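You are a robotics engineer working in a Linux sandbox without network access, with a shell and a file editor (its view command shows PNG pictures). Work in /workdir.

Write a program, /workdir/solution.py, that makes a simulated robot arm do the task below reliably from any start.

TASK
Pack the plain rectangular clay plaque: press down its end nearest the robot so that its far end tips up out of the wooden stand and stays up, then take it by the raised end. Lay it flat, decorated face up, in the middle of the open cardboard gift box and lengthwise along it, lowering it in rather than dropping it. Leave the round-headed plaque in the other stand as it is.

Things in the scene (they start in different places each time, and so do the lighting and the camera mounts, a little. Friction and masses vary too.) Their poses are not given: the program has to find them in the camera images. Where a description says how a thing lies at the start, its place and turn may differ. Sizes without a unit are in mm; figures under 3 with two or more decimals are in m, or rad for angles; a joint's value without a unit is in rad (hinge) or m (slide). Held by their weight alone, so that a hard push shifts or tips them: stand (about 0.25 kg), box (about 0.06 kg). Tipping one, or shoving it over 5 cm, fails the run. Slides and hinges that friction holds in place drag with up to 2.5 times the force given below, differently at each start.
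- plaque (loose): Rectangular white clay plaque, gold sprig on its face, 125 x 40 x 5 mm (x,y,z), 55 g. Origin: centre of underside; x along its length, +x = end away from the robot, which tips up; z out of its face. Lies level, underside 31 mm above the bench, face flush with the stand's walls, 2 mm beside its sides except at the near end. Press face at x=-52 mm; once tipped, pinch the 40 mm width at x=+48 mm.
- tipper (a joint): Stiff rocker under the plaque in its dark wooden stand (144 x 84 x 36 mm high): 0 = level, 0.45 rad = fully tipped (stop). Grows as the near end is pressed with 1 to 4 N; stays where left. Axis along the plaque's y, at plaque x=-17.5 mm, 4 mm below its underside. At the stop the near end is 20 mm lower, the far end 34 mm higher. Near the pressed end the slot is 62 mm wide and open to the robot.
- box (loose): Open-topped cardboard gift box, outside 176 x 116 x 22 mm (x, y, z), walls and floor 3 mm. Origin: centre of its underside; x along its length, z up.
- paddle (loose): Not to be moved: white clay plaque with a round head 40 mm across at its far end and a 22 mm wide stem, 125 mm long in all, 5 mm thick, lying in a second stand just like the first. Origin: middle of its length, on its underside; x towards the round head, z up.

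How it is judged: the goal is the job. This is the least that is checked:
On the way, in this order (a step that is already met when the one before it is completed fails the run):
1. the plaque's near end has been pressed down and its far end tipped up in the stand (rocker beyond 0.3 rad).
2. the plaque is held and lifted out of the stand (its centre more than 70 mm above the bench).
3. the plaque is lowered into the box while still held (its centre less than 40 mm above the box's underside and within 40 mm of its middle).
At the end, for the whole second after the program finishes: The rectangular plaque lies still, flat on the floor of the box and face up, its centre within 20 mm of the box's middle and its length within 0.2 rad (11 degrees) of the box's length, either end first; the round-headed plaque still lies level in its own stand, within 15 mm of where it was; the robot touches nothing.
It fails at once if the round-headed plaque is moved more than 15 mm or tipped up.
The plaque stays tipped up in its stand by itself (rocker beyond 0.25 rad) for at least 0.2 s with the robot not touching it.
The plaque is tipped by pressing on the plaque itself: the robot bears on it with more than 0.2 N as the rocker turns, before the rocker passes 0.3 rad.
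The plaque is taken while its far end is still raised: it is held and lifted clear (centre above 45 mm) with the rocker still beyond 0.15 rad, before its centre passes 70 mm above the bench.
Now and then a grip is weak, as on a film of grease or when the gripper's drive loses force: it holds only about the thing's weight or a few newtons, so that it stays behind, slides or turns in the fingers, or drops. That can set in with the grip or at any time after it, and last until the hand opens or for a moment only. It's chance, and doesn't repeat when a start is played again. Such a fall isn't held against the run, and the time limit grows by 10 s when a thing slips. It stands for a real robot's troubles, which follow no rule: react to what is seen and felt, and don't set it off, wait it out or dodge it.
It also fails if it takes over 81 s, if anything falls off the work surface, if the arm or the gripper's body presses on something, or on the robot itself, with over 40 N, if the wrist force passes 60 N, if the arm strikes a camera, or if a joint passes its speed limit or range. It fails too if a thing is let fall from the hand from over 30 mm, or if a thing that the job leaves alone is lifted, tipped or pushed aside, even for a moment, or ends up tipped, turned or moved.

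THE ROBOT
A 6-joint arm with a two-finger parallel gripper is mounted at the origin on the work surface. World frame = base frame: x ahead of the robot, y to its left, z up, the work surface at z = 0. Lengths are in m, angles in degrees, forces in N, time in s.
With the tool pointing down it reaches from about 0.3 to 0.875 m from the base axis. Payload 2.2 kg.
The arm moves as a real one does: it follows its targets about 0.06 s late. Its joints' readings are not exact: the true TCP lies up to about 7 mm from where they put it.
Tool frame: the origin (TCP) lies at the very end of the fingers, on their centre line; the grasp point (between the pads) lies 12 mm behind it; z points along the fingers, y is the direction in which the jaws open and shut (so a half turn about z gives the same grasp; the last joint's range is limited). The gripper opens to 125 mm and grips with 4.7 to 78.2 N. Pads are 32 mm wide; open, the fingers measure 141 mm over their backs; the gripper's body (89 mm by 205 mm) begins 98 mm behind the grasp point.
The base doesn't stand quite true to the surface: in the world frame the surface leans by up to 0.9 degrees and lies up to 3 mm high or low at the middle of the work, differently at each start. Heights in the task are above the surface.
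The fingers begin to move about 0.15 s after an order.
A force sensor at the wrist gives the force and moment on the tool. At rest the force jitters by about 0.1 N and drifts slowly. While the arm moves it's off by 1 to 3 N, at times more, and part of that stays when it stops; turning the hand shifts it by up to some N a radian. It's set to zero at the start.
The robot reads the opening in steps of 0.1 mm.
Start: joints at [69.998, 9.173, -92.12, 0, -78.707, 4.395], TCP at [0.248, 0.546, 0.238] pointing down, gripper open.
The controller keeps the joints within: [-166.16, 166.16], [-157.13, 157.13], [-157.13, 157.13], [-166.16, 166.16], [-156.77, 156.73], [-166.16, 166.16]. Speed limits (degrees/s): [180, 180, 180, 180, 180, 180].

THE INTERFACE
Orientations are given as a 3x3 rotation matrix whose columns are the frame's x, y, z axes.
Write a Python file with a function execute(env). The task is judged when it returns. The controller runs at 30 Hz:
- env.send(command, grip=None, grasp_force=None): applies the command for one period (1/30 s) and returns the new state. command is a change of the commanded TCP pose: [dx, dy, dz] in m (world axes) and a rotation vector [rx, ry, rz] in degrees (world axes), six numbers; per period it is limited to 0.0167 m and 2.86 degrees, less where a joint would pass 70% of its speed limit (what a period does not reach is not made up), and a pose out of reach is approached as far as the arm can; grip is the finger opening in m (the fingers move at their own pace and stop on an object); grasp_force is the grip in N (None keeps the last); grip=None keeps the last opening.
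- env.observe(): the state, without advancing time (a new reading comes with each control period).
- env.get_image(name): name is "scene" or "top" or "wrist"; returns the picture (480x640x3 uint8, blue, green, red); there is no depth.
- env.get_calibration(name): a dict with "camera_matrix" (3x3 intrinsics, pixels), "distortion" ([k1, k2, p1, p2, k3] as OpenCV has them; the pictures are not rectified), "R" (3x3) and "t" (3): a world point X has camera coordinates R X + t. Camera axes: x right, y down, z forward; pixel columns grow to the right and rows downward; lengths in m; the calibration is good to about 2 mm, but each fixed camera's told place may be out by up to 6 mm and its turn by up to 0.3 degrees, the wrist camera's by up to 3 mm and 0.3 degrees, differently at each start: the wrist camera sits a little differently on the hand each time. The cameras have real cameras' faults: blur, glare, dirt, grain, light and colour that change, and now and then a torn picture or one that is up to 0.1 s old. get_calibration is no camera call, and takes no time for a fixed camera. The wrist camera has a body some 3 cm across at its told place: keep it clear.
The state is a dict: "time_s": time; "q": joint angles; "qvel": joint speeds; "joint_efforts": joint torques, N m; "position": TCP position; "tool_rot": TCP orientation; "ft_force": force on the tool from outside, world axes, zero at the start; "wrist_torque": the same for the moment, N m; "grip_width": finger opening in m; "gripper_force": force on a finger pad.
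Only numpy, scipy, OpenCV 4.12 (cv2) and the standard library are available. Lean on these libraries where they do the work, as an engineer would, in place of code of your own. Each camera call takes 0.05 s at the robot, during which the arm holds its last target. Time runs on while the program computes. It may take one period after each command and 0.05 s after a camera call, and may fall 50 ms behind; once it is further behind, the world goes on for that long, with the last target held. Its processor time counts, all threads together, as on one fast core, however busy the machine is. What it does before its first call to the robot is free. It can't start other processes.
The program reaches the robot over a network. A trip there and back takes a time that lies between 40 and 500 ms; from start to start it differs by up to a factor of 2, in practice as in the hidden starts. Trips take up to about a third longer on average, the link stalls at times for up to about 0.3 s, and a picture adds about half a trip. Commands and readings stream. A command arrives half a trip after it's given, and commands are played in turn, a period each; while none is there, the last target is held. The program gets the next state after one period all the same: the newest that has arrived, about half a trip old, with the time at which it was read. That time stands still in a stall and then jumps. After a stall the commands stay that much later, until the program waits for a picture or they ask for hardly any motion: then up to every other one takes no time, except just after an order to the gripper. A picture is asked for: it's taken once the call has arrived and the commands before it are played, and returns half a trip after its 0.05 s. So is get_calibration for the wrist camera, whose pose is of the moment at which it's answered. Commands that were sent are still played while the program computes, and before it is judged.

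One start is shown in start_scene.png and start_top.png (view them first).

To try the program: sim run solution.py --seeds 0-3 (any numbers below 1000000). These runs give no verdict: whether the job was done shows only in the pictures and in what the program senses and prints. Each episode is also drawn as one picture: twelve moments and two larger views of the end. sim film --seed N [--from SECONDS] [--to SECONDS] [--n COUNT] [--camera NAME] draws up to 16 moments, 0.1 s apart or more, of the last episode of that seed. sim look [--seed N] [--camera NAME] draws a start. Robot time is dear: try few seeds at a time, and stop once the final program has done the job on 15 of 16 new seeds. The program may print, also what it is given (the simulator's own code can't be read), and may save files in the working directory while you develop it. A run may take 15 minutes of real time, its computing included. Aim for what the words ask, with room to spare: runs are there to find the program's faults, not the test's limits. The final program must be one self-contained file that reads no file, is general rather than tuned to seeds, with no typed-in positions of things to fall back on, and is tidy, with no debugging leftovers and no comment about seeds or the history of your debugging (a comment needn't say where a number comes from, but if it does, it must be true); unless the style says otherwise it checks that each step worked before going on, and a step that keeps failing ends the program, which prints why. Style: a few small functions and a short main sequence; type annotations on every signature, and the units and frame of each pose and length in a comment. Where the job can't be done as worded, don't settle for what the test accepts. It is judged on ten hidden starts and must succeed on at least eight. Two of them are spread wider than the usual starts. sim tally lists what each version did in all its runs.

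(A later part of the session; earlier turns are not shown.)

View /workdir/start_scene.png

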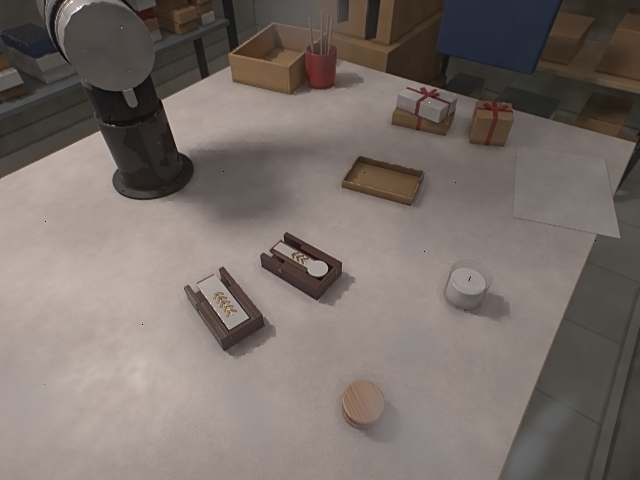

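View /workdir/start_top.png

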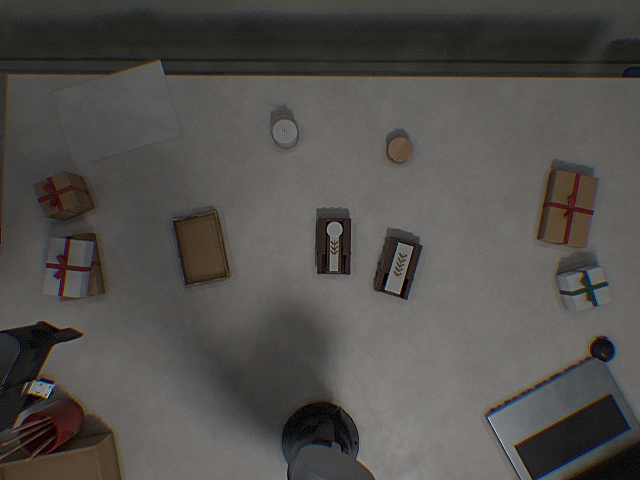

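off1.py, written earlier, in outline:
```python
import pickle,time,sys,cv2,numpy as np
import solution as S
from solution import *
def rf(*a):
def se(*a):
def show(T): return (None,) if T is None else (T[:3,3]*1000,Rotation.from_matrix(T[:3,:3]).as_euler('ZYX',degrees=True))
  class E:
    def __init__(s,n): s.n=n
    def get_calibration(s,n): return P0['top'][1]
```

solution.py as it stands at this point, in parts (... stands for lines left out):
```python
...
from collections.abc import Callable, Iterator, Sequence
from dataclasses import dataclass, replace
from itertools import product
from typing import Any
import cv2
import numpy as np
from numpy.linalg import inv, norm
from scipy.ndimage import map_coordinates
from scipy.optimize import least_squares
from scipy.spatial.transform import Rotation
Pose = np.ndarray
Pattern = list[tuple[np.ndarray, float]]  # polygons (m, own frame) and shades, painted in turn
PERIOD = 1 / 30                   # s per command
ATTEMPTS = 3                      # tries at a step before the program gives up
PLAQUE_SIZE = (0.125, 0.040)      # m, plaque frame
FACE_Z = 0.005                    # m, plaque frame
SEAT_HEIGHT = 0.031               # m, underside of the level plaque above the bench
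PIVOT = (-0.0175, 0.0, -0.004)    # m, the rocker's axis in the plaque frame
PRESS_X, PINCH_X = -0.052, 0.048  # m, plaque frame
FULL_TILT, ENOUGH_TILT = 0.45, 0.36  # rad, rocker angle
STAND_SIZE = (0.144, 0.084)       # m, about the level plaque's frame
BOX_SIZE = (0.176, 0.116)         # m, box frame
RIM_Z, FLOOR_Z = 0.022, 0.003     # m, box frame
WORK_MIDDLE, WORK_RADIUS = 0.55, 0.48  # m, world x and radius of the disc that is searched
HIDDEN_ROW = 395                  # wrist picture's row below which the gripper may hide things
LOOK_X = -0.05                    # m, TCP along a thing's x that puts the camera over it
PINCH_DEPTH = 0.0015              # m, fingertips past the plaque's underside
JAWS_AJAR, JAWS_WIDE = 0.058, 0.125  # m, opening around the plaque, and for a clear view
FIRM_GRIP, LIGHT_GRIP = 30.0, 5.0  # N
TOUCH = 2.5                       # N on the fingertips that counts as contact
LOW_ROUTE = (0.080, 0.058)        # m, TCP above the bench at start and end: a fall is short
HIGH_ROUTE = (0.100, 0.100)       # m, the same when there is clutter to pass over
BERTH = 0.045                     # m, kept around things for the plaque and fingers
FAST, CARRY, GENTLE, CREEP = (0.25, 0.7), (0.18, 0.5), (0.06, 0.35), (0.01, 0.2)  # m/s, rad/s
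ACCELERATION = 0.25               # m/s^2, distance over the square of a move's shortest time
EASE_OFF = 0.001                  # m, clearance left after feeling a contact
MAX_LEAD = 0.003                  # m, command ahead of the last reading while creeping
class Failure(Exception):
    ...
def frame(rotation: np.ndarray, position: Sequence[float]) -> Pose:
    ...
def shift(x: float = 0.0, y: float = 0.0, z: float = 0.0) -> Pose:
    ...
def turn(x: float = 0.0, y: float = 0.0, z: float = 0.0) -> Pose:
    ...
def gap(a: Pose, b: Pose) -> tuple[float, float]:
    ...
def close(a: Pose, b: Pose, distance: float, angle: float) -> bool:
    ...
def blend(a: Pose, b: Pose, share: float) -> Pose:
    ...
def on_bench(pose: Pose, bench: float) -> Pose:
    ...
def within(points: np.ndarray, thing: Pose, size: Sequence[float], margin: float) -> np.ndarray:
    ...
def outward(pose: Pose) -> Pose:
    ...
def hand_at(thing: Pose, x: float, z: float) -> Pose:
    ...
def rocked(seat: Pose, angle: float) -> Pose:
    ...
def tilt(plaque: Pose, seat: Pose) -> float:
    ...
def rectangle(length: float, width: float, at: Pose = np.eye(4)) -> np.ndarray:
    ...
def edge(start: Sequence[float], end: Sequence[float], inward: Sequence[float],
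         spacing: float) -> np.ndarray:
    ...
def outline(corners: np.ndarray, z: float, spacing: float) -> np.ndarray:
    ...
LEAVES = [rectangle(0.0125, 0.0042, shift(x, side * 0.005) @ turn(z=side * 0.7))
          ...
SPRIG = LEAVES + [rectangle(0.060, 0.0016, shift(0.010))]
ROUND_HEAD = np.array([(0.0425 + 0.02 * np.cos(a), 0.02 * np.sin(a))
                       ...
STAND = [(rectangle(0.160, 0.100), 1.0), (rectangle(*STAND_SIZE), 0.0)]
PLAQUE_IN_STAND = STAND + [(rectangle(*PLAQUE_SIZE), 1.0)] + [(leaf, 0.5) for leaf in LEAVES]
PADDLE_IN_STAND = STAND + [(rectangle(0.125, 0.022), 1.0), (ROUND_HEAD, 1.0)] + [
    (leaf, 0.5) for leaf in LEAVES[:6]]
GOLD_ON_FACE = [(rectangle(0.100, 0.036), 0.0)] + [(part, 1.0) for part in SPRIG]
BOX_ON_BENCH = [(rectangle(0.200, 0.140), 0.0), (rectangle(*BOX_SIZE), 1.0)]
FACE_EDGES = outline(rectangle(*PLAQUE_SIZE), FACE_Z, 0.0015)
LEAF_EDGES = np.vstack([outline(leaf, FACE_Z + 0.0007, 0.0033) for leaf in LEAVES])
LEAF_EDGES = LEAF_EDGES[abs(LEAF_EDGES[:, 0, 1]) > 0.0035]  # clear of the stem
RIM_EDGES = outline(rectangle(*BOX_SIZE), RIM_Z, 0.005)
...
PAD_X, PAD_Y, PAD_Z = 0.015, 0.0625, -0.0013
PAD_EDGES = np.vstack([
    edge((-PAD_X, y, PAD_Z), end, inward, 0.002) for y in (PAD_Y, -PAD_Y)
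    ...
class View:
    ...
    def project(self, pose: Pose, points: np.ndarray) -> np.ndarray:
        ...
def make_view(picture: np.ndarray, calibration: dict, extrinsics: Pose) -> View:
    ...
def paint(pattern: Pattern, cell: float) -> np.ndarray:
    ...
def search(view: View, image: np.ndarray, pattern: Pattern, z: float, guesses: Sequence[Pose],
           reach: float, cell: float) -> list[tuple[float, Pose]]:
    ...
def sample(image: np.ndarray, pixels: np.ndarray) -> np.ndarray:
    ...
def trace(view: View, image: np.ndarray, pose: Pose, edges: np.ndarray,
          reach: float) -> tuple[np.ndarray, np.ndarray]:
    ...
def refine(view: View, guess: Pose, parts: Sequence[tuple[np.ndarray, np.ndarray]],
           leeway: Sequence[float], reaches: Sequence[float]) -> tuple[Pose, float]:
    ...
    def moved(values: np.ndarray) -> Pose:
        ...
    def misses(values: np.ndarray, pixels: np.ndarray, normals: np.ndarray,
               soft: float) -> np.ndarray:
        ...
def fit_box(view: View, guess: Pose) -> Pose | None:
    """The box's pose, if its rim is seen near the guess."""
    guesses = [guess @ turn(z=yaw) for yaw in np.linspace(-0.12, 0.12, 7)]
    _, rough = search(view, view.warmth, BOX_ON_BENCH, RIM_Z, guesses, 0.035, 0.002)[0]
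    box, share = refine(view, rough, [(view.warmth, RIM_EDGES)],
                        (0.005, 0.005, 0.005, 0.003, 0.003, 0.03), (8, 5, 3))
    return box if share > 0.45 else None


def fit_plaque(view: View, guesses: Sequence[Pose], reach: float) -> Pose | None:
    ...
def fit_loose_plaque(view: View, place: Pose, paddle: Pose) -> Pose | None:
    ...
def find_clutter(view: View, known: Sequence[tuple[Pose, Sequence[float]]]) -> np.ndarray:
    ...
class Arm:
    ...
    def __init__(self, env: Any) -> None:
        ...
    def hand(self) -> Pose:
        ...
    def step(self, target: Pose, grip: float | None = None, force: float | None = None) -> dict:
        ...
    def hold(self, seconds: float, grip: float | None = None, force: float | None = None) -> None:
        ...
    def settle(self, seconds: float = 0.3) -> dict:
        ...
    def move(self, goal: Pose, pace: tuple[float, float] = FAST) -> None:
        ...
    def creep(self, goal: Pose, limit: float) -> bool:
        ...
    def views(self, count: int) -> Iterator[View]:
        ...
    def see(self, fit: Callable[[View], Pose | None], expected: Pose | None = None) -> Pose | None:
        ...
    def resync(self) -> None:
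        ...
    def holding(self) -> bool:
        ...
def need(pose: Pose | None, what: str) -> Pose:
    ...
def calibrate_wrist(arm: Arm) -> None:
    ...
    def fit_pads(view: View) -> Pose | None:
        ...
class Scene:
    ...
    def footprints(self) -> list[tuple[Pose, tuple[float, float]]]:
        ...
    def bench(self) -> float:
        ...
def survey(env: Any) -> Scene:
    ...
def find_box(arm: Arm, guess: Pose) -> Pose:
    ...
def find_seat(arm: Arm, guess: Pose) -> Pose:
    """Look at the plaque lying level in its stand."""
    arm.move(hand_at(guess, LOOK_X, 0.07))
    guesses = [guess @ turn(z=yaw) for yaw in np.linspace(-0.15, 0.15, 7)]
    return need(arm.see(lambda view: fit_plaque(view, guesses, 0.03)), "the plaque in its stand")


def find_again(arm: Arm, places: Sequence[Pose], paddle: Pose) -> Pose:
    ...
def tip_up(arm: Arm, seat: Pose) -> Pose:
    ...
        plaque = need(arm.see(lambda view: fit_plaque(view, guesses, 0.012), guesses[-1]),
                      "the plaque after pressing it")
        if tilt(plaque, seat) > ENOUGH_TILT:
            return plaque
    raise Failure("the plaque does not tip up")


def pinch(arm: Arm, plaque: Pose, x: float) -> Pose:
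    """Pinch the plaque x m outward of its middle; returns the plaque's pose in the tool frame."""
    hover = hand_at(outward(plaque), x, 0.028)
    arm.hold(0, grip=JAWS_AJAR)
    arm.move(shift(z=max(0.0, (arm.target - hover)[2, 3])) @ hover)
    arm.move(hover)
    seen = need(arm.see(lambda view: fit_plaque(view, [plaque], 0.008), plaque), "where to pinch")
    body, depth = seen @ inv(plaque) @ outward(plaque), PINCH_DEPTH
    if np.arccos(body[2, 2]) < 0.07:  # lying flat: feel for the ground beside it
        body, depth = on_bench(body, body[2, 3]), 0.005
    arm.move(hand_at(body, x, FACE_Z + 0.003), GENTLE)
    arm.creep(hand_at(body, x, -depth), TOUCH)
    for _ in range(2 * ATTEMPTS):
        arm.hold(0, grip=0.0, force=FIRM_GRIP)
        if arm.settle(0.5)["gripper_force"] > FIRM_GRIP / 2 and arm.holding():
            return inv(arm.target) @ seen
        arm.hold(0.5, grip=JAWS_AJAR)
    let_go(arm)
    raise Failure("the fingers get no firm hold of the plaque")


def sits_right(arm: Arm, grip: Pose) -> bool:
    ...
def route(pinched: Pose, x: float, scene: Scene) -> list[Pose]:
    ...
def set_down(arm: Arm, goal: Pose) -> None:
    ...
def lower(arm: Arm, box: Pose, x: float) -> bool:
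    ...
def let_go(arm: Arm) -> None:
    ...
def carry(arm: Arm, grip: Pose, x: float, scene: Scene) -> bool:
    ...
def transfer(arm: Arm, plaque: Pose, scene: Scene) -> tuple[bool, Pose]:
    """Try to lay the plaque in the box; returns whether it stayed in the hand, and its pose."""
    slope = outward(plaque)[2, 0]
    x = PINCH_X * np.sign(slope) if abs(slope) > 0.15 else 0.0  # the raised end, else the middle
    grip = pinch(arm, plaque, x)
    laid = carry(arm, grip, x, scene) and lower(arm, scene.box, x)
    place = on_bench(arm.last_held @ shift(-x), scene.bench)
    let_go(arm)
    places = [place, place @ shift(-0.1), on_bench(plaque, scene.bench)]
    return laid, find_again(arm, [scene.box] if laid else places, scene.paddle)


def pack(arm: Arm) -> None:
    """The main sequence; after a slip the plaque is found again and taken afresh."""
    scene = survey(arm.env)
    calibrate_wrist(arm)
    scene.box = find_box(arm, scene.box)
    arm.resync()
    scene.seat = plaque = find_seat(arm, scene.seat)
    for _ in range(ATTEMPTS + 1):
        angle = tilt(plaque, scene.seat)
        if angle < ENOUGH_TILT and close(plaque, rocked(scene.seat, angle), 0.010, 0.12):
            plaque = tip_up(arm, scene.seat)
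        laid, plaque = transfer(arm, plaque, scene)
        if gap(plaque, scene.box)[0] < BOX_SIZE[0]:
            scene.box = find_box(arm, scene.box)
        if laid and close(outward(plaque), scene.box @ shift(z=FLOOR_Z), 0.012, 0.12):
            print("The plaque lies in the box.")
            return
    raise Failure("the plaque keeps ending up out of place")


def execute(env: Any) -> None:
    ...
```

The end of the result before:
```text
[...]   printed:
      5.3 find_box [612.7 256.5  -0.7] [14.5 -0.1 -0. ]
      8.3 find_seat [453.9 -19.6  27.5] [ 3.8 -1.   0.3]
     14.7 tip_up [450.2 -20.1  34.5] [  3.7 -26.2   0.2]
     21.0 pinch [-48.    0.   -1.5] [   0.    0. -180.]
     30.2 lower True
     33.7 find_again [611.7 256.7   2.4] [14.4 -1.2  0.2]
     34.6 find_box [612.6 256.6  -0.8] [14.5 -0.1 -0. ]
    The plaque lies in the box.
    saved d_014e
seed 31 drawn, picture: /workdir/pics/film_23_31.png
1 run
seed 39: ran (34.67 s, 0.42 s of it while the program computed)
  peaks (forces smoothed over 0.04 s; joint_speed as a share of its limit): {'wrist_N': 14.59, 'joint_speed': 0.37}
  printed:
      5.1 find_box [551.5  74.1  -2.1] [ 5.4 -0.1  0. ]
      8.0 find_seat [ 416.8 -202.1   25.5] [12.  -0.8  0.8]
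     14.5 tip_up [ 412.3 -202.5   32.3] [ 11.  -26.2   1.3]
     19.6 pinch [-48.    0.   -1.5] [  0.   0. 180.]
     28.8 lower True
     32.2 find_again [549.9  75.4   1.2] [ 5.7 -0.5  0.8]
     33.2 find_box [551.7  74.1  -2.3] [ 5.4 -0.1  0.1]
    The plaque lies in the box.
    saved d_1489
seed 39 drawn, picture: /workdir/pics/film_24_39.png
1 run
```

```bash
cd /workdir; cat > off9.py <<'E'
from off1 import *
import glob
n=0;worst=[]
for f in sorted(glob.glob('data/[abcdf]_*.pkl')):
    I=pickle.load(open(f,'rb'))['imgs']
    for k in range(1,len(I)-1):
        if gap(hand(I[k][2]),hand(I[k+1][2]))[0]<.002:
            a,b=[cv2.GaussianBlur(I[j][1][...,1].astype(np.float32),(0,0),1.5) for j in(k,k+1)]; b*=a.mean()/b.mean()
            d=np.sort(np.abs(a-b),1)[:,-15:].mean(1); worst.append((round(float(np.percentile(d,95)),1),f,k)); n+=1
worst.sort(reverse=True); print(n,worst[:8])
t=[]
for _,f,k in worst[:3]:
    I=pickle.load(open(f,'rb'))['imgs']; t.append(np.vstack([I[k][1],I[k+1][1]]))
cv2.imwrite('m0.png',np.hstack(t))
rng=np.random.default_rng(0)
def spoil(im,a,noise,c):
    y,x=np.mgrid[:480,:640]; m=(a*np.exp(-((x-c[0])**2+(y-c[1])**2)/2/70**2))[...,None]
    o=im*(1-m)+m*im[:400].mean((0,1))*1.1+rng.normal(0,noise,im.shape); return np.clip(o,0,255).astype(np.uint8)
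for a,noise in ((.6,4),(.8,4),(.92,4),(.8,10)):
  res=[]
  for f in sorted(glob.glob('data/[cd]_*.pkl')):
    D=pickle.load(open(f,'rb')); I=D['imgs']
    v=make_view(I[1][1],W,M); T,sh=refine(v,np.eye(4),[(v.light,PAD_EDGES)],(0.004,0.004,0.004,0,0,0),(14,8,4,2)); Mm=M@T
    class E:
        def get_calibration(s,n): return [c for k,c,_ in D['cals'] if k=='top'][0]
        def get_image(s,n): return I[0][1]
    sc=survey(E()); kp=[k for k in range(len(I)) if abs(I[k][2]['tool_rot'][2,2])<.95][0]
    V=lambda k,c=None: make_view(I[k][1] if c is None else spoil(I[k][1],a,noise,c),W,Mm@inv(hand(I[k][2])))
    g=inv(hand_at(np.eye(4),.048,-.0015)); seat=fit_plaque(V(kp-2),[sc.seat],.03); row=[]
    for k,c,fit in ((3,(270,170),lambda v:fit_box(v,sc.box)),(kp-2,(320,170),lambda v:fit_plaque(v,[sc.seat@turn(z=y) for y in np.linspace(-.15,.15,7)],.03)),(kp,(320,340),lambda v:fit_plaque(v,[rocked(seat,.44)],.008)),(kp+1,(320,360),lambda v:fit_plaque(v,[hand(I[kp+1][2])@g],.015))):
        p,q=fit(V(k)),fit(V(k,c)); row.append(np.nan if q is None else gap(p,q)[0]*1000)
    res.append(row)
  print(a,noise); print(np.array(res).T)
E
python3 off9.py
```

View /workdir/m0.png

```text
110 [(114.1, 'data/f_557f.pkl', 9), (35.3, 'data/f_05a8.pkl', 5), (28.2, 'data/f_557f.pkl', 11), (26.7, 'data/c_05a8.pkl', 12), (25.7, 'data/f_05a8.pkl', 18), (24.5, 'data/c_05a8.pkl', 1), (24.4, 'data/f_05a8.pkl', 10), (23.9, 'data/d_1489.pkl', 12)]
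0.6 4
[[0.06 0.1  0.09 0.11 0.02 0.07 0.14 0.08 0.09]
 [0.03 0.05 0.02 0.05 0.02 0.02 0.08 0.05 0.07]
 [0.1  0.11 0.06 0.08 0.08 0.12 0.22 0.25 0.17]
 [0.11 0.05 0.05 0.14 0.22 0.11 0.12 0.05 0.07]]
0.8 4
[[0.09 0.1  0.05 0.15 0.04 0.08 0.14 0.21 0.19]
 [0.11 0.15 0.02 0.09 0.13 0.19 0.05 0.09 0.06]
 [0.28 0.16 0.19 0.29 0.07 0.12 0.3  0.22 0.22]
 [0.07 0.11 0.26 0.35 0.09 0.55 0.1  0.23 0.44]]
0.92 4
[[0.06 0.09 0.11 0.13 0.2  0.07 0.07 0.11 0.15]
 [0.21 0.09 0.06 0.09 0.15 0.22 0.13 0.13 0.24]
 [0.34 0.33 0.4  0.31 0.23 0.48 0.45 0.09  nan]
 [0.08 0.31 0.22 0.05 0.48 0.42 0.49  nan  nan]]
0.8 10
[[0.08 0.32 0.13 0.07 0.14 0.12 0.36 0.36 0.24]
 [0.13 0.25 0.11 0.04 0.18 0.02 0.32 0.11 0.01]
 [ nan  nan 0.45 0.43 0.17 0.13 0.2   nan  nan]
 [ nan  nan 0.31 0.21 0.21 0.67 0.87  nan 0.38]]
```

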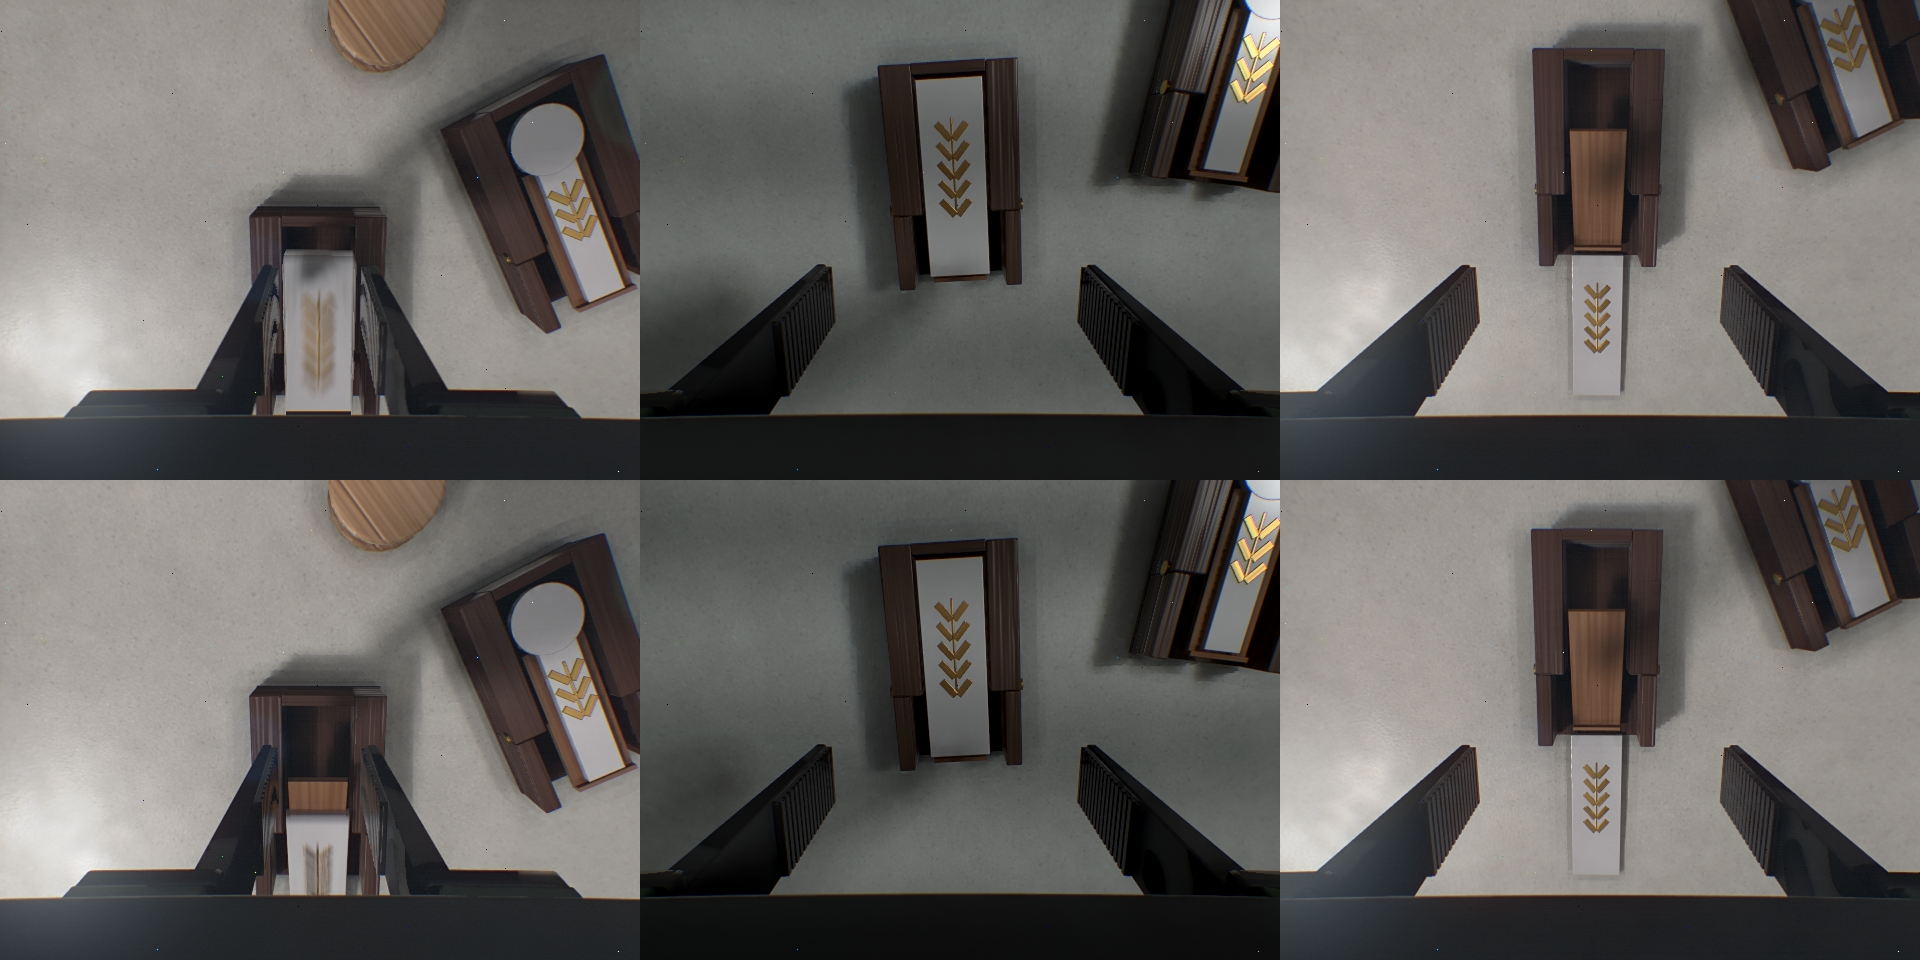

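```bash
cd /workdir; python3 - <<'E'
s=open('solution.py').read()
s=s.replace('''def pinch(arm: Arm, plaque: Pose, x: float) -> Pose:
    """Pinch the plaque x m outward of its middle; returns the plaque's pose in the tool frame."""
''','''def pinch_place(plaque: Pose, scene: Scene) -> float:
    """Where to pinch, in m outward of the middle: a raised end first, but not down in a stand."""
    body = outward(plaque)
    raised = np.copysign(PINCH_X, body[2, 0])
    for x in (raised, 0.0, -raised) if abs(body[2, 0]) > 0.15 else (0.0, raised, -raised):
        tips = (body @ shift(x))[:3, 3]
        if tips[2] > scene.bench + SEAT_HEIGHT or not any(
                within(tips, stand, STAND_SIZE, PAD_X) for stand in (scene.seat, scene.paddle)):
            return x
    return 0.0


def pinch(arm: Arm, plaque: Pose, x: float) -> Pose | None:
    """Pinch the plaque x m outward of its middle; returns its pose in the tool frame, if held."""
''')
s=s.replace('''        if arm.settle(0.5)["gripper_force"] > FIRM_GRIP / 2 and arm.holding():
            return inv(arm.target) @ seen
        arm.hold(0.5, grip=JAWS_AJAR)
    let_go(arm)
    raise Failure("the fingers get no firm hold of the plaque")
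''','''        firm = arm.settle(0.5)["gripper_force"] > FIRM_GRIP / 2
        if not arm.holding():
            break
        if firm:
            return inv(arm.target) @ seen
        print("The grip is weak; closing the fingers again.")
        arm.hold(0.5, grip=JAWS_AJAR)
    return None
''')
s=s.replace('''    slope = outward(plaque)[2, 0]
    x = PINCH_X * np.sign(slope) if abs(slope) > 0.15 else 0.0  # the raised end, else the middle
    grip = pinch(arm, plaque, x)
    laid = carry(''','''    x = pinch_place(plaque, scene)
    grip = pinch(arm, plaque, x)
    laid = grip is not None and carry(''')
s=s.replace('"the plaque keeps ending up out of place"','"the plaque keeps escaping the fingers or ending up out of place"')
s=s.replace("guesses, 0.035, 0.002)","guesses, 0.045, 0.002)").replace("fit_plaque(view, guesses, 0.03))","fit_plaque(view, guesses, 0.04))")
open('solution.py','w').write(s)
E
cat solution.py; awk 'length>100{print FILENAME": "FNR": "length}' solution.py
```

```text
"""Tip the rectangular plaque out of its stand and lay it in the gift box.

Lengths are in m, angles in rad, forces in N and times in s. A Pose is a 4x4 matrix, in the
world frame unless a comment says otherwise. The plaque's and the box's frames are those of
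the task (origin in the middle of the underside, x along the length); a hand pose is the TCP's.
"""
from collections.abc import Callable, Iterator, Sequence
from dataclasses import dataclass, replace
from itertools import product
from typing import Any

import cv2
import numpy as np
from numpy.linalg import inv, norm
from scipy.ndimage import map_coordinates
from scipy.optimize import least_squares
from scipy.spatial.transform import Rotation

Pose = np.ndarray
Pattern = list[tuple[np.ndarray, float]]  # polygons (m, own frame) and shades, painted in turn

PERIOD = 1 / 30                   # s per command
ATTEMPTS = 3                      # tries at a step before the program gives up

PLAQUE_SIZE = (0.125, 0.040)      # m, plaque frame
FACE_Z = 0.005                    # m, plaque frame
SEAT_HEIGHT = 0.031               # m, underside of the level plaque above the bench
PIVOT = (-0.0175, 0.0, -0.004)    # m, the rocker's axis in the plaque frame
PRESS_X, PINCH_X = -0.052, 0.048  # m, plaque frame
FULL_TILT, ENOUGH_TILT = 0.45, 0.36  # rad, rocker angle
STAND_SIZE = (0.144, 0.084)       # m, about the level plaque's frame
BOX_SIZE = (0.176, 0.116)         # m, box frame
RIM_Z, FLOOR_Z = 0.022, 0.003     # m, box frame
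WORK_MIDDLE, WORK_RADIUS = 0.55, 0.48  # m, world x and radius of the disc that is searched

HIDDEN_ROW = 395                  # wrist picture's row below which the gripper may hide things
LOOK_X = -0.05                    # m, TCP along a thing's x that puts the camera over it
PINCH_DEPTH = 0.0015              # m, fingertips past the plaque's underside
JAWS_AJAR, JAWS_WIDE = 0.058, 0.125  # m, opening around the plaque, and for a clear view
FIRM_GRIP, LIGHT_GRIP = 30.0, 5.0  # N
TOUCH = 2.5                       # N on the fingertips that counts as contact
LOW_ROUTE = (0.080, 0.058)        # m, TCP above the bench at start and end: a fall is short
HIGH_ROUTE = (0.100, 0.100)       # m, the same when there is clutter to pass over
BERTH = 0.045                     # m, kept around things for the plaque and fingers
FAST, CARRY, GENTLE, CREEP = (0.25, 0.7), (0.18, 0.5), (0.06, 0.35), (0.01, 0.2)  # m/s, rad/s
ACCELERATION = 0.25               # m/s^2, distance over the square of a move's shortest time
EASE_OFF = 0.001                  # m, clearance left after feeling a contact
MAX_LEAD = 0.003                  # m, command ahead of the last reading while creeping


class Failure(Exception):
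    """A step that cannot be completed."""


# ---------------------------------------------------------------- geometry

def frame(rotation: np.ndarray, position: Sequence[float]) -> Pose:
    """Pose from a rotation matrix and a position (m)."""
    result = np.eye(4)
    result[:3, :3], result[:3, 3] = rotation, position
    return result


def shift(x: float = 0.0, y: float = 0.0, z: float = 0.0) -> Pose:
    """Pure translation (m)."""
    return frame(np.eye(3), (x, y, z))


def turn(x: float = 0.0, y: float = 0.0, z: float = 0.0) -> Pose:
    """Pure rotation by a rotation vector (rad)."""
    return frame(Rotation.from_rotvec((x, y, z)).as_matrix(), (0, 0, 0))


def gap(a: Pose, b: Pose) -> tuple[float, float]:
    """Distance (m) and angle (rad) between two poses."""
    return norm(a[:3, 3] - b[:3, 3]), Rotation.from_matrix(a[:3, :3].T @ b[:3, :3]).magnitude()


def close(a: Pose, b: Pose, distance: float, angle: float) -> bool:
    """Whether two poses agree within a distance (m) and an angle (rad)."""
    return bool(np.all(np.less(gap(a, b), (distance, angle))))


def blend(a: Pose, b: Pose, share: float) -> Pose:
    """The pose a share of the way from a to b."""
    rotvec = Rotation.from_matrix(a[:3, :3].T @ b[:3, :3]).as_rotvec()
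    return shift(*share * (b - a)[:3, 3]) @ a @ turn(*share * rotvec)


def on_bench(pose: Pose, bench: float) -> Pose:
    """The level pose of the same heading straight below, at world z `bench` (m)."""
    return shift(*pose[:2, 3], bench) @ turn(z=np.arctan2(pose[1, 0], pose[0, 0]))


def within(points: np.ndarray, thing: Pose, size: Sequence[float], margin: float) -> np.ndarray:
    """Which world points (m) lie over a thing's footprint (m) widened by a margin (m)."""
    local = (points - thing[:3, 3]) @ thing[:3, :2]
    return np.all(abs(local) < np.divide(size, 2) + margin, axis=-1)


def outward(pose: Pose) -> Pose:
    """The pose, given a half turn if its x axis points back at the robot."""
    return pose if pose[:2, 0] @ pose[:2, 3] > 0 else pose @ turn(z=np.pi)


def hand_at(thing: Pose, x: float, z: float) -> Pose:
    """Hand pointing at a thing's top, jaws across it, the TCP at (x, 0, z) m in its frame."""
    return thing @ shift(x, 0, z) @ turn(x=np.pi)


def rocked(seat: Pose, angle: float) -> Pose:
    """Pose of the plaque that lay level at `seat`, with the rocker at an angle (rad)."""
    return seat @ shift(*PIVOT) @ turn(y=-angle) @ inv(shift(*PIVOT))


def tilt(plaque: Pose, seat: Pose) -> float:
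    """Angle (rad) by which the plaque's far end is raised from its level pose `seat`."""
    return float(np.arcsin(plaque[:3, 0] @ seat[:3, 2]))


# ---------------------------------------------------------------- how things look

def rectangle(length: float, width: float, at: Pose = np.eye(4)) -> np.ndarray:
    """Counter-clockwise corners (m) of a rectangle, placed by a pose in its plane."""
    corners = np.array([(1, 1), (-1, 1), (-1, -1), (1, -1)]) * (length / 2, width / 2)
    return corners @ at[:2, :2].T + at[:2, 3]


def edge(start: Sequence[float], end: Sequence[float], inward: Sequence[float],
         spacing: float) -> np.ndarray:
    """Samples [n, (point, direction, inward), xyz] (m) of an edge, brighter on the inward side."""
    along = np.subtract(end, start)
    count = max(1, round(norm(along) / spacing))
    return np.array([(start + (i + 0.5) / count * along, along / norm(along), inward)
                     for i in range(count)])


def outline(corners: np.ndarray, z: float, spacing: float) -> np.ndarray:
    """Edge samples of a bright counter-clockwise polygon at a height z (m, own frame)."""
    points = np.c_[corners, np.full(len(corners), z)]
    return np.vstack([edge(a, b, np.cross((0, 0, 1), b - a) / norm(b - a), spacing)
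                      for a, b in zip(points, np.roll(points, -1, axis=0))])


# The sprig's leaves and stem (m, plaque frame).
LEAVES = [rectangle(0.0125, 0.0042, shift(x, side * 0.005) @ turn(z=side * 0.7))
          for x in np.linspace(-0.0159, 0.0318, 5) for side in (1, -1)]
SPRIG = LEAVES + [rectangle(0.060, 0.0016, shift(0.010))]
ROUND_HEAD = np.array([(0.0425 + 0.02 * np.cos(a), 0.02 * np.sin(a))
                       for a in np.linspace(0, 2 * np.pi, 24)])

STAND = [(rectangle(0.160, 0.100), 1.0), (rectangle(*STAND_SIZE), 0.0)]
PLAQUE_IN_STAND = STAND + [(rectangle(*PLAQUE_SIZE), 1.0)] + [(leaf, 0.5) for leaf in LEAVES]
PADDLE_IN_STAND = STAND + [(rectangle(0.125, 0.022), 1.0), (ROUND_HEAD, 1.0)] + [
    (leaf, 0.5) for leaf in LEAVES[:6]]
GOLD_ON_FACE = [(rectangle(0.100, 0.036), 0.0)] + [(part, 1.0) for part in SPRIG]
BOX_ON_BENCH = [(rectangle(0.200, 0.140), 0.0), (rectangle(*BOX_SIZE), 1.0)]

FACE_EDGES = outline(rectangle(*PLAQUE_SIZE), FACE_Z, 0.0015)
LEAF_EDGES = np.vstack([outline(leaf, FACE_Z + 0.0007, 0.0033) for leaf in LEAVES])
LEAF_EDGES = LEAF_EDGES[abs(LEAF_EDGES[:, 0, 1]) > 0.0035]  # clear of the stem
RIM_EDGES = outline(rectangle(*BOX_SIZE), RIM_Z, 0.005)
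# The ends and lower edges of the fully open pads (m, tool frame), dark against the bench.
PAD_X, PAD_Y, PAD_Z = 0.015, 0.0625, -0.0013
PAD_EDGES = np.vstack([
    edge((-PAD_X, y, PAD_Z), end, inward, 0.002) for y in (PAD_Y, -PAD_Y)
    for end, inward in (((PAD_X, y, PAD_Z), (0, -np.sign(y), 0)), ((-PAD_X, y, -0.045), (-1, 0, 0)))])


# ---------------------------------------------------------------- vision

@dataclass
class View:
    """An undistorted picture and where it was taken from."""
    light: np.ndarray       # brightness
    warmth: np.ndarray      # red over the bench's grey: high on gold and cardboard
    intrinsics: np.ndarray  # 3x3, pixels
    extrinsics: Pose        # world frame in the camera frame

    def project(self, pose: Pose, points: np.ndarray) -> np.ndarray:
        """Pixels of points (m) given in the frame of `pose`."""
        matrix = self.intrinsics @ (self.extrinsics @ pose)[:3]
        rays = points @ matrix[:, :3].T + matrix[:, 3]
        return rays[:, :2] / rays[:, 2:]


def make_view(picture: np.ndarray, calibration: dict, extrinsics: Pose) -> View:
    """Undistort and smooth a BGR picture."""
    intrinsics = np.asarray(calibration["camera_matrix"])
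    straight = cv2.undistort(picture, intrinsics, np.asarray(calibration["distortion"]))
    blue, green, red = cv2.split(cv2.GaussianBlur(straight.astype(np.float32), (0, 0), 0.8))
    balance = np.median((red / (blue + 1))[:HIDDEN_ROW:8, ::8])
    warmth = cv2.GaussianBlur(red - balance * blue, (0, 0), 0.6)
    return View(green, warmth, intrinsics, extrinsics)


def paint(pattern: Pattern, cell: float) -> np.ndarray:
    """The pattern as a template with square cells (m), centred on its frame's origin."""
    size = np.round(np.ptp(pattern[0][0], axis=0) / cell).astype(int)
    fine = np.full(8 * size[::-1], pattern[0][1], np.float32)
    for corners, shade in pattern[1:]:
        cv2.fillPoly(fine, [np.int32(8 * (corners / cell + size / 2))], shade)
    return cv2.resize(fine, tuple(size), interpolation=cv2.INTER_AREA)


def search(view: View, image: np.ndarray, pattern: Pattern, z: float, guesses: Sequence[Pose],
           reach: float, cell: float) -> list[tuple[float, Pose]]:
    """(Correlation, pose), best first, of a pattern at height z (m) in its own frame.

    Each guess is slid in its own plane by up to `reach` (m) and gives its two best places.
    """
    template, margin = paint(pattern, cell), round(reach / cell)
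    size = np.add(template.shape[::-1], 2 * margin)
    x0, y0 = -cell * (size - 1) / 2
    grid = np.array([(cell, 0, x0), (0, cell, y0), (0, 0, z), (0, 0, 1)])
    beyond = np.hypot(*np.mgrid[-margin:margin + 1, -margin:margin + 1]) > margin
    found = []
    for guess in guesses:
        homography = view.intrinsics @ (view.extrinsics @ guess)[:3] @ grid
        plan = cv2.warpPerspective(image, homography, tuple(size), borderMode=cv2.BORDER_REFLECT,
                                   flags=cv2.INTER_LINEAR | cv2.WARP_INVERSE_MAP)
        scores = cv2.matchTemplate(plan, template, cv2.TM_CCOEFF_NORMED)
        scores[beyond] = -1
        for _ in range(2):
            _, score, _, place = cv2.minMaxLoc(scores)
            found.append((score, guess @ shift(*cell * np.subtract(place, margin))))
            cv2.circle(scores, place, template.shape[0] // 2, -1, cv2.FILLED)
    return sorted(found, key=lambda match: -match[0])


def sample(image: np.ndarray, pixels: np.ndarray) -> np.ndarray:
    """The image's values at pixels [..., (column, row)]."""
    return map_coordinates(image, (pixels[..., 1], pixels[..., 0]), order=1, mode="nearest")


def trace(view: View, image: np.ndarray, pose: Pose, edges: np.ndarray,
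          reach: float) -> tuple[np.ndarray, np.ndarray]:
    """Pixels of the strongest step within `reach` pixels of each edge sample, and its normal."""
    pixels = view.project(pose, edges[:, 0])
    along, inward = (view.project(pose, edges[:, 0] + 1e-4 * edges[:, k]) - pixels for k in (1, 2))
    normals = along[:, ::-1] * (1, -1) / norm(along, axis=1, keepdims=True)
    normals *= np.sign(np.sum(normals * inward, axis=1, keepdims=True))
    offsets = np.arange(-reach - 0.5, reach + 0.6, 0.25)
    probes = pixels[:, None] + offsets[:, None] * normals[:, None]
    profiles = sample(image, probes)
    steps, offsets = profiles[:, 4:] - profiles[:, :-4], offsets[2:-2]
    near_peak = abs(offsets - offsets[steps.argmax(axis=1), None]) < 1.6
    weights = near_peak * (np.maximum(steps - 0.6 * steps.max(axis=1, keepdims=True), 0) + 1e-9)
    return pixels + (weights @ offsets / weights.sum(axis=1))[:, None] * normals, normals


def refine(view: View, guess: Pose, parts: Sequence[tuple[np.ndarray, np.ndarray]],
           leeway: Sequence[float], reaches: Sequence[float]) -> tuple[Pose, float]:
    """Fit (image, edges) parts to the view; returns the pose and the first part's share that fits.

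    `leeway` is how far off the guess may be: xyz (m) and rotation (rad) in its own frame.
    """
    points = np.vstack([edges[:, 0] for _, edges in parts])
    pose, change = guess, np.zeros(6)

    def moved(values: np.ndarray) -> Pose:
        return guess @ shift(*values[:3] * leeway[:3]) @ turn(*values[3:] * leeway[3:])

    def misses(values: np.ndarray, pixels: np.ndarray, normals: np.ndarray,
               soft: float) -> np.ndarray:
        across = np.sum((view.project(moved(values), points) - pixels) * normals, axis=1)
        return np.r_[soft * np.arcsinh(across / soft), values]  # outliers count for little

    for reach in reaches:
        traced = zip(*(trace(view, image, pose, edges, reach) for image, edges in parts))
        change = least_squares(misses, change, ftol=1e-4,
                               args=(*map(np.vstack, traced), reach / 8)).x
        pose = moved(change)
    image, edges = parts[0]
    errors = norm(trace(view, image, pose, edges, 6)[0] - view.project(pose, edges[:, 0]), axis=1)
    return pose, float(np.mean(errors < 1.2))


def fit_box(view: View, guess: Pose) -> Pose | None:
    """The box's pose, if its rim is seen near the guess."""
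    guesses = [guess @ turn(z=yaw) for yaw in np.linspace(-0.12, 0.12, 7)]
    _, rough = search(view, view.warmth, BOX_ON_BENCH, RIM_Z, guesses, 0.045, 0.002)[0]
    box, share = refine(view, rough, [(view.warmth, RIM_EDGES)],
                        (0.005, 0.005, 0.005, 0.003, 0.003, 0.03), (8, 5, 3))
    return box if share > 0.45 else None


def fit_plaque(view: View, guesses: Sequence[Pose], reach: float) -> Pose | None:
    """The plaque's pose, if its decorated face is seen within `reach` (m) of a guess."""
    _, rough = search(view, view.warmth, GOLD_ON_FACE, FACE_Z, guesses, reach, 0.0007)[0]
    points, inward = FACE_EDGES[:, 0], FACE_EDGES[:, 2]
    eye = inv(view.extrinsics @ rough)[:3, 3]  # m, plaque frame
    inside, outside = (sample(view.light, view.project(rough, points + step * inward))
                       for step in (0.003, -0.003))
    # The face's edge may not show against the pale bench, nor against the plaque's own side.
    sharp = (inside > 1.1 * outside) & (np.sum((eye - points) * inward, axis=1) > -0.08 * eye[2])
    parts = [(image, edges[view.project(rough, edges[:, 0])[:, 1] < HIDDEN_ROW])
             for image, edges in ((view.warmth, LEAF_EDGES), (view.light, FACE_EDGES[sharp]))]
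< truncated lines 299-348 >
....target[:3, :3].T)
        command = np.r_[(target - self.target)[:3, 3], rotation.as_rotvec(degrees=True)]
        self.target = target
        state = self.env.send(command, grip=grip, grasp_force=force)
        if self.holding():
            self.last_held = self.hand
        return state

    def hold(self, seconds: float, grip: float | None = None, force: float | None = None) -> None:
        """Stand still, maybe with a new opening (m) and grip force (N)."""
        self.step(self.target, grip, force)
        for _ in range(round(seconds / PERIOD)):
            self.step(self.target)

    def settle(self, seconds: float = 0.3) -> dict:
        """Stand still until all commands have been played; returns the state from then."""
        self.hold(seconds)
        self.env.get_calibration("wrist")  # answered only after the commands before it
        return self.env.observe()

    def move(self, goal: Pose, pace: tuple[float, float] = FAST) -> None:
        """Go smoothly and in a straight line to a hand pose, at a mean pace (m/s, rad/s)."""
        start = self.target
        way = gap(start, goal)
        seconds = max(*np.divide(way, pace), np.sqrt(way[0] / ACCELERATION), 0.2)
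        for phase in np.linspace(0, np.pi, round(seconds / PERIOD) + 1)[1:]:
            self.step(blend(start, goal, (1 - np.cos(phase)) / 2))

    def creep(self, goal: Pose, limit: float) -> bool:
        """Go slowly to a hand pose. If the fingers meet `limit` (N), ease off and return True.

        The command never runs far ahead of the readings, so a slow link cannot pile up force.
        """
        rest, start = self.settle()["ft_force"], self.target
        stride = PERIOD / max(*np.divide(gap(start, goal), CREEP), PERIOD)
        share, arrived = 0.0, False
        while not arrived:
            arrived = share == 1.0
            ahead = gap(self.target, self.hand)[0] > MAX_LEAD
            share = min(1.0, share + (stride / 6 if ahead else stride))
            state = self.settle() if arrived else self.step(blend(start, goal, share))
            if (rest - state["ft_force"]) @ self.target[:3, 2] > limit:
                contact = self.hand
                self.move(contact @ shift(z=-0.003))  # far enough to overcome the joints' friction
                self.hold(0.2)
                self.move(contact @ shift(z=-EASE_OFF))
                return True
        return False

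    def views(self, count: int) -> Iterator[View]:
        """Up to `count` wrist pictures, with the arm at rest and touching nothing."""
        self.hold(0.35)
        for _ in range(count):
            picture = self.env.get_image("wrist")
            view = make_view(picture, self.wrist, self.mount @ inv(self.hand))
            if gap(self.target, self.hand)[0] > 0.004:  # a command was not carried out in full
                self.resync()
            yield view

    def see(self, fit: Callable[[View], Pose | None], expected: Pose | None = None) -> Pose | None:
        """A pose from the wrist camera that agrees with the expected one or an earlier picture."""
        earlier = [] if expected is None else [expected]
        for pose in map(fit, self.views(ATTEMPTS + 1)):
            if pose is not None:
                if any(close(pose, other, 0.004, 0.06) for other in earlier):
                    return pose
                earlier.append(pose)
        return None

    def resync(self) -> None:
        """Take the hand's pose at rest as the commanded one, which cannot be read."""
        self.settle()
        self.target = self.hand

    def holding(self) -> bool:
        """Whether the jaws stand at about the plaque's width."""
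        return abs(self.env.observe()["grip_width"] - PLAQUE_SIZE[1]) < 0.005


def need(pose: Pose | None, what: str) -> Pose:
    """The pose, or a Failure if the thing was not seen."""
    if pose is None:
        raise Failure(f"cannot see {what}")
    return pose


def calibrate_wrist(arm: Arm) -> None:
    """Correct the wrist camera's told place on the hand from how it sees the open fingers."""
    def fit_pads(view: View) -> Pose | None:
        view = replace(view, extrinsics=arm.mount)
        tool, share = refine(view, np.eye(4), [(view.light, PAD_EDGES)],
                             (0.004, 0.004, 0.004, 0, 0, 0), (14, 8, 4, 2))
        return tool if share > 0.6 else None

    arm.mount = arm.mount @ need(arm.see(fit_pads), "the fingers")


# ---------------------------------------------------------------- the job

@dataclass
class Scene:
    """Where things are, in the world frame (m)."""
    seat: Pose           # the plaque lying level in its stand
    paddle: Pose         # the round-headed plaque
    box: Pose
    clutter: np.ndarray  # points on anything else

    @property
    def footprints(self) -> list[tuple[Pose, tuple[float, float]]]:
        """Pose and size (m) of both stands and the box."""
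        return [(self.seat, STAND_SIZE), (self.paddle, STAND_SIZE), (self.box, BOX_SIZE)]

    @property
    def bench(self) -> float:
        """World z (m) of the bench at the plaque's stand."""
        return self.seat[2, 3] - SEAT_HEIGHT


def survey(env: Any) -> Scene:
    """The scene, roughly, from the top camera."""
    top = env.get_calibration("top")
    seats = [shift(WORK_MIDDLE, 0, SEAT_HEIGHT) @ turn(z=yaw) for yaw in np.arange(-1.2, 1.21, 0.1)]
    floors = [shift(WORK_MIDDLE) @ turn(z=yaw) for yaw in np.arange(-1.5, 1.61, 0.1)]
    for _ in range(ATTEMPTS):
        view = make_view(env.get_image("top"), top, frame(top["R"], top["t"]))
        plaques, paddles = (search(view, np.log(view.light + 8), pattern, FACE_Z, seats,
                                   WORK_RADIUS, 0.003)
                            for pattern in (PLAQUE_IN_STAND, PADDLE_IN_STAND))
        box = search(view, view.warmth, BOX_ON_BENCH, RIM_Z, floors, WORK_RADIUS, 0.004)[0]
        pairs = [(a, b) for a, b in product(plaques, paddles) if norm(a[1][:3, 3] - b[1][:3, 3]) > 0.07]
        plaque, paddle = max(pairs, key=lambda pair: pair[0][0] + pair[1][0])
        if min(plaque[0], paddle[0], box[0]) > 0.45:
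            scene = Scene(plaque[1], paddle[1], outward(box[1]), np.empty((0, 3)))
            return replace(scene, clutter=find_clutter(view, scene.footprints))
    raise Failure("cannot see both stands and the box from above")


def find_box(arm: Arm, guess: Pose) -> Pose:
    """Look at the box from straight above."""
    arm.move(hand_at(guess, LOOK_X, 0.12))
    return need(arm.see(lambda view: fit_box(view, guess), guess), "the box")


def find_seat(arm: Arm, guess: Pose) -> Pose:
    """Look at the plaque lying level in its stand."""
    arm.move(hand_at(guess, LOOK_X, 0.07))
    guesses = [guess @ turn(z=yaw) for yaw in np.linspace(-0.15, 0.15, 7)]
    return need(arm.see(lambda view: fit_plaque(view, guesses, 0.04)), "the plaque in its stand")


def find_again(arm: Arm, places: Sequence[Pose], paddle: Pose) -> Pose:
    """Look for the plaque, once it is out of the hand, around each place on the bench in turn."""
    for place in places:
        arm.move(hand_at(place, LOOK_X, 0.12))
        arm.hold(0.1, grip=JAWS_WIDE)
        plaque = arm.see(lambda view: fit_loose_plaque(view, place, paddle), place @ shift(z=FLOOR_Z))
        if plaque is not None:
            return plaque
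    raise Failure("cannot see the plaque face up where it left the hand")


def tip_up(arm: Arm, seat: Pose) -> Pose:
    """Press the near end down with the closed fingertips; returns the tipped plaque's pose."""
    x = PRESS_X - PAD_X  # m, plaque frame: the fingertips' leading edge does the pressing
    stop = (inv(seat) @ rocked(seat, FULL_TILT) @ shift(PRESS_X, 0, FACE_Z))[2, 3]  # m, seat's z
    guesses = [rocked(seat, angle) for angle in np.linspace(0, FULL_TILT, 7)]
    for attempt in range(1, ATTEMPTS + 1):
        arm.hold(0.2, grip=0.0, force=FIRM_GRIP)
        arm.move(hand_at(seat, x, FACE_Z + 0.005), GENTLE)
        arm.creep(hand_at(seat, x, stop - 0.001 * attempt ** 2), 9.0 + 4.0 * attempt)
        arm.move(hand_at(seat, x, 0.06))
        arm.hold(0, grip=JAWS_AJAR)
        plaque = need(arm.see(lambda view: fit_plaque(view, guesses, 0.012), guesses[-1]),
                      "the plaque after pressing it")
        if tilt(plaque, seat) > ENOUGH_TILT:
            return plaque
    raise Failure("the plaque does not tip up")


def pinch_place(plaque: Pose, scene: Scene) -> float:
    """Where to pinch, in m outward of the middle: a raised end first, but not down in a stand."""
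    body = outward(plaque)
    raised = np.copysign(PINCH_X, body[2, 0])
    for x in (raised, 0.0, -raised) if abs(body[2, 0]) > 0.15 else (0.0, raised, -raised):
        tips = (body @ shift(x))[:3, 3]
        if tips[2] > scene.bench + SEAT_HEIGHT or not any(
                within(tips, stand, STAND_SIZE, PAD_X) for stand in (scene.seat, scene.paddle)):
            return x
    return 0.0


def pinch(arm: Arm, plaque: Pose, x: float) -> Pose | None:
    """Pinch the plaque x m outward of its middle; returns its pose in the tool frame, if held."""
    hover = hand_at(outward(plaque), x, 0.028)
    arm.hold(0, grip=JAWS_AJAR)
    arm.move(shift(z=max(0.0, (arm.target - hover)[2, 3])) @ hover)
    arm.move(hover)
    seen = need(arm.see(lambda view: fit_plaque(view, [plaque], 0.008), plaque), "where to pinch")
    body, depth = seen @ inv(plaque) @ outward(plaque), PINCH_DEPTH
    if np.arccos(body[2, 2]) < 0.07:  # lying flat: feel for the ground beside it
        body, depth = on_bench(body, body[2, 3]), 0.005
    arm.move(hand_at(body, x, FACE_Z + 0.003), GENTLE)
    arm.creep(hand_at(body, x, -depth), TOUCH)
    for _ in range(2 * ATTEMPTS):
        arm.hold(0, grip=0.0, force=FIRM_GRIP)
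        firm = arm.settle(0.5)["gripper_force"] > FIRM_GRIP / 2
        if not arm.holding():
            break
        if firm:
            return inv(arm.target) @ seen
        print("The grip is weak; closing the fingers again.")
        arm.hold(0.5, grip=JAWS_AJAR)
    return None


def sits_right(arm: Arm, grip: Pose) -> bool:
    """Whether the plaque is still in the hand at the pose `grip` (tool frame)."""
    for view in arm.views(2):
        if not arm.holding():
            return False
        expected = arm.hand @ grip
        seen = fit_plaque(view, [expected], 0.015)
        if seen is not None:
            drift = view.project(seen, LEAF_EDGES[:, 0]) - view.project(expected, LEAF_EDGES[:, 0])
            if norm(drift, axis=1).mean() < 5:  # pixels
                return True
    return False


def route(pinched: Pose, x: float, scene: Scene) -> list[Pose]:
    """Hand poses at which to check the grip, from above the pinch to above the box.

    There is one at the end of each stretch of bare bench, so that a plaque that has swung down
    in the fingers is noticed before it shoves anything. It is held x m outward of its middle.
    """
    start = on_bench(pinched, scene.bench) @ shift(-x)
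    line = [blend(start, scene.box, share) for share in np.linspace(0, 1, 60)]  # under the plaque
    blocked = np.array([within(scene.clutter, spot, PLAQUE_SIZE, BERTH).any() for spot in line])
    heights = np.linspace(*HIGH_ROUTE if blocked.any() else LOW_ROUTE, len(line))
    spines = np.array([[spot[:3, 3] + along * spot[:3, 0] for spot in line]
                       for along in np.linspace(-0.5, 0.5, 5) * PLAQUE_SIZE[0]])
    for thing, size in scene.footprints:
        blocked |= within(spines, thing, size, BERTH).any(axis=0)
    stops = [0, *np.flatnonzero(~blocked[:-1] & blocked[1:]), -1]
    return [hand_at(line[index], x, heights[index]) for index in stops]


def set_down(arm: Arm, goal: Pose) -> None:
    """Lower a plaque that has turned, in a grip light enough to let it swing back flat."""
    arm.hold(0.3, force=LIGHT_GRIP)
    if arm.holding():
        arm.creep(goal, 2 * TOUCH)


def lower(arm: Arm, box: Pose, x: float) -> bool:
    """Lower the plaque, held x m outward of its middle, to the box's floor; False if it fell."""
    arm.move(hand_at(box, x, FLOOR_Z + 0.008), GENTLE)
    for depth in (0.001, 0.003, 0.006):
        if arm.creep(hand_at(box, x, FLOOR_Z - depth), TOUCH):
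            break
    if (inv(box) @ arm.target)[2, 3] > FLOOR_Z + 0.006:
        set_down(arm, hand_at(box, x, FLOOR_Z - 0.001))
    return arm.holding()


def let_go(arm: Arm) -> None:
    """Open the fingers and draw them back."""
    arm.hold(0.2)
    arm.hold(0.4, grip=PLAQUE_SIZE[1] + 0.006)  # barely at first, so as not to drag the box
    arm.move(arm.target @ shift(z=-0.004))
    arm.hold(0.3, grip=JAWS_AJAR)
    arm.move(arm.target @ shift(z=-0.045))


def carry(arm: Arm, grip: Pose, x: float, scene: Scene) -> bool:
    """Lift the pinched plaque and take it over the box; if it slips, set it down instead."""
    pinched = arm.target
    arm.move(shift(z=0.012) @ pinched, GENTLE)
    for index, stop in enumerate(route(pinched, x, scene)):
        arm.move(stop, CARRY if index else GENTLE)
        if not sits_right(arm, grip):
            print("The plaque slipped; taking it afresh.")
            ground = hand_at(on_bench(stop, scene.bench), 0, -0.012)
            set_down(arm, ground if index else pinched)
            return False
    return True


def transfer(arm: Arm, plaque: Pose, scene: Scene) -> tuple[bool, Pose]:
    """Try to lay the plaque in the box; returns whether it stayed in the hand, and its pose."""
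    x = pinch_place(plaque, scene)
    grip = pinch(arm, plaque, x)
    laid = grip is not None and carry(arm, grip, x, scene) and lower(arm, scene.box, x)
    place = on_bench(arm.last_held @ shift(-x), scene.bench)
    let_go(arm)
    places = [place, place @ shift(-0.1), on_bench(plaque, scene.bench)]
    return laid, find_again(arm, [scene.box] if laid else places, scene.paddle)


def pack(arm: Arm) -> None:
    """The main sequence; after a slip the plaque is found again and taken afresh."""
    scene = survey(arm.env)
    calibrate_wrist(arm)
    scene.box = find_box(arm, scene.box)
    arm.resync()
    scene.seat = plaque = find_seat(arm, scene.seat)
    for _ in range(ATTEMPTS + 1):
        angle = tilt(plaque, scene.seat)
        if angle < ENOUGH_TILT and close(plaque, rocked(scene.seat, angle), 0.010, 0.12):
            plaque = tip_up(arm, scene.seat)
        laid, plaque = transfer(arm, plaque, scene)
        if gap(plaque, scene.box)[0] < BOX_SIZE[0]:
            scene.box = find_box(arm, scene.box)
        if laid and close(outward(plaque), scene.box @ shift(z=FLOOR_Z), 0.012, 0.12):
            print("The plaque lies in the box.")
            return
    raise Failure("the plaque keeps escaping the fingers or ending up out of place")


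def execute(env: Any) -> None:
    """Do the job, or say why it could not be done."""
    try:
        pack(Arm(env))
    except Failure as failure:
        print(f"Stopped: {failure}.")
solution.py: 167: 102
solution.py: 477: 104
solution.py: 503: 102
```

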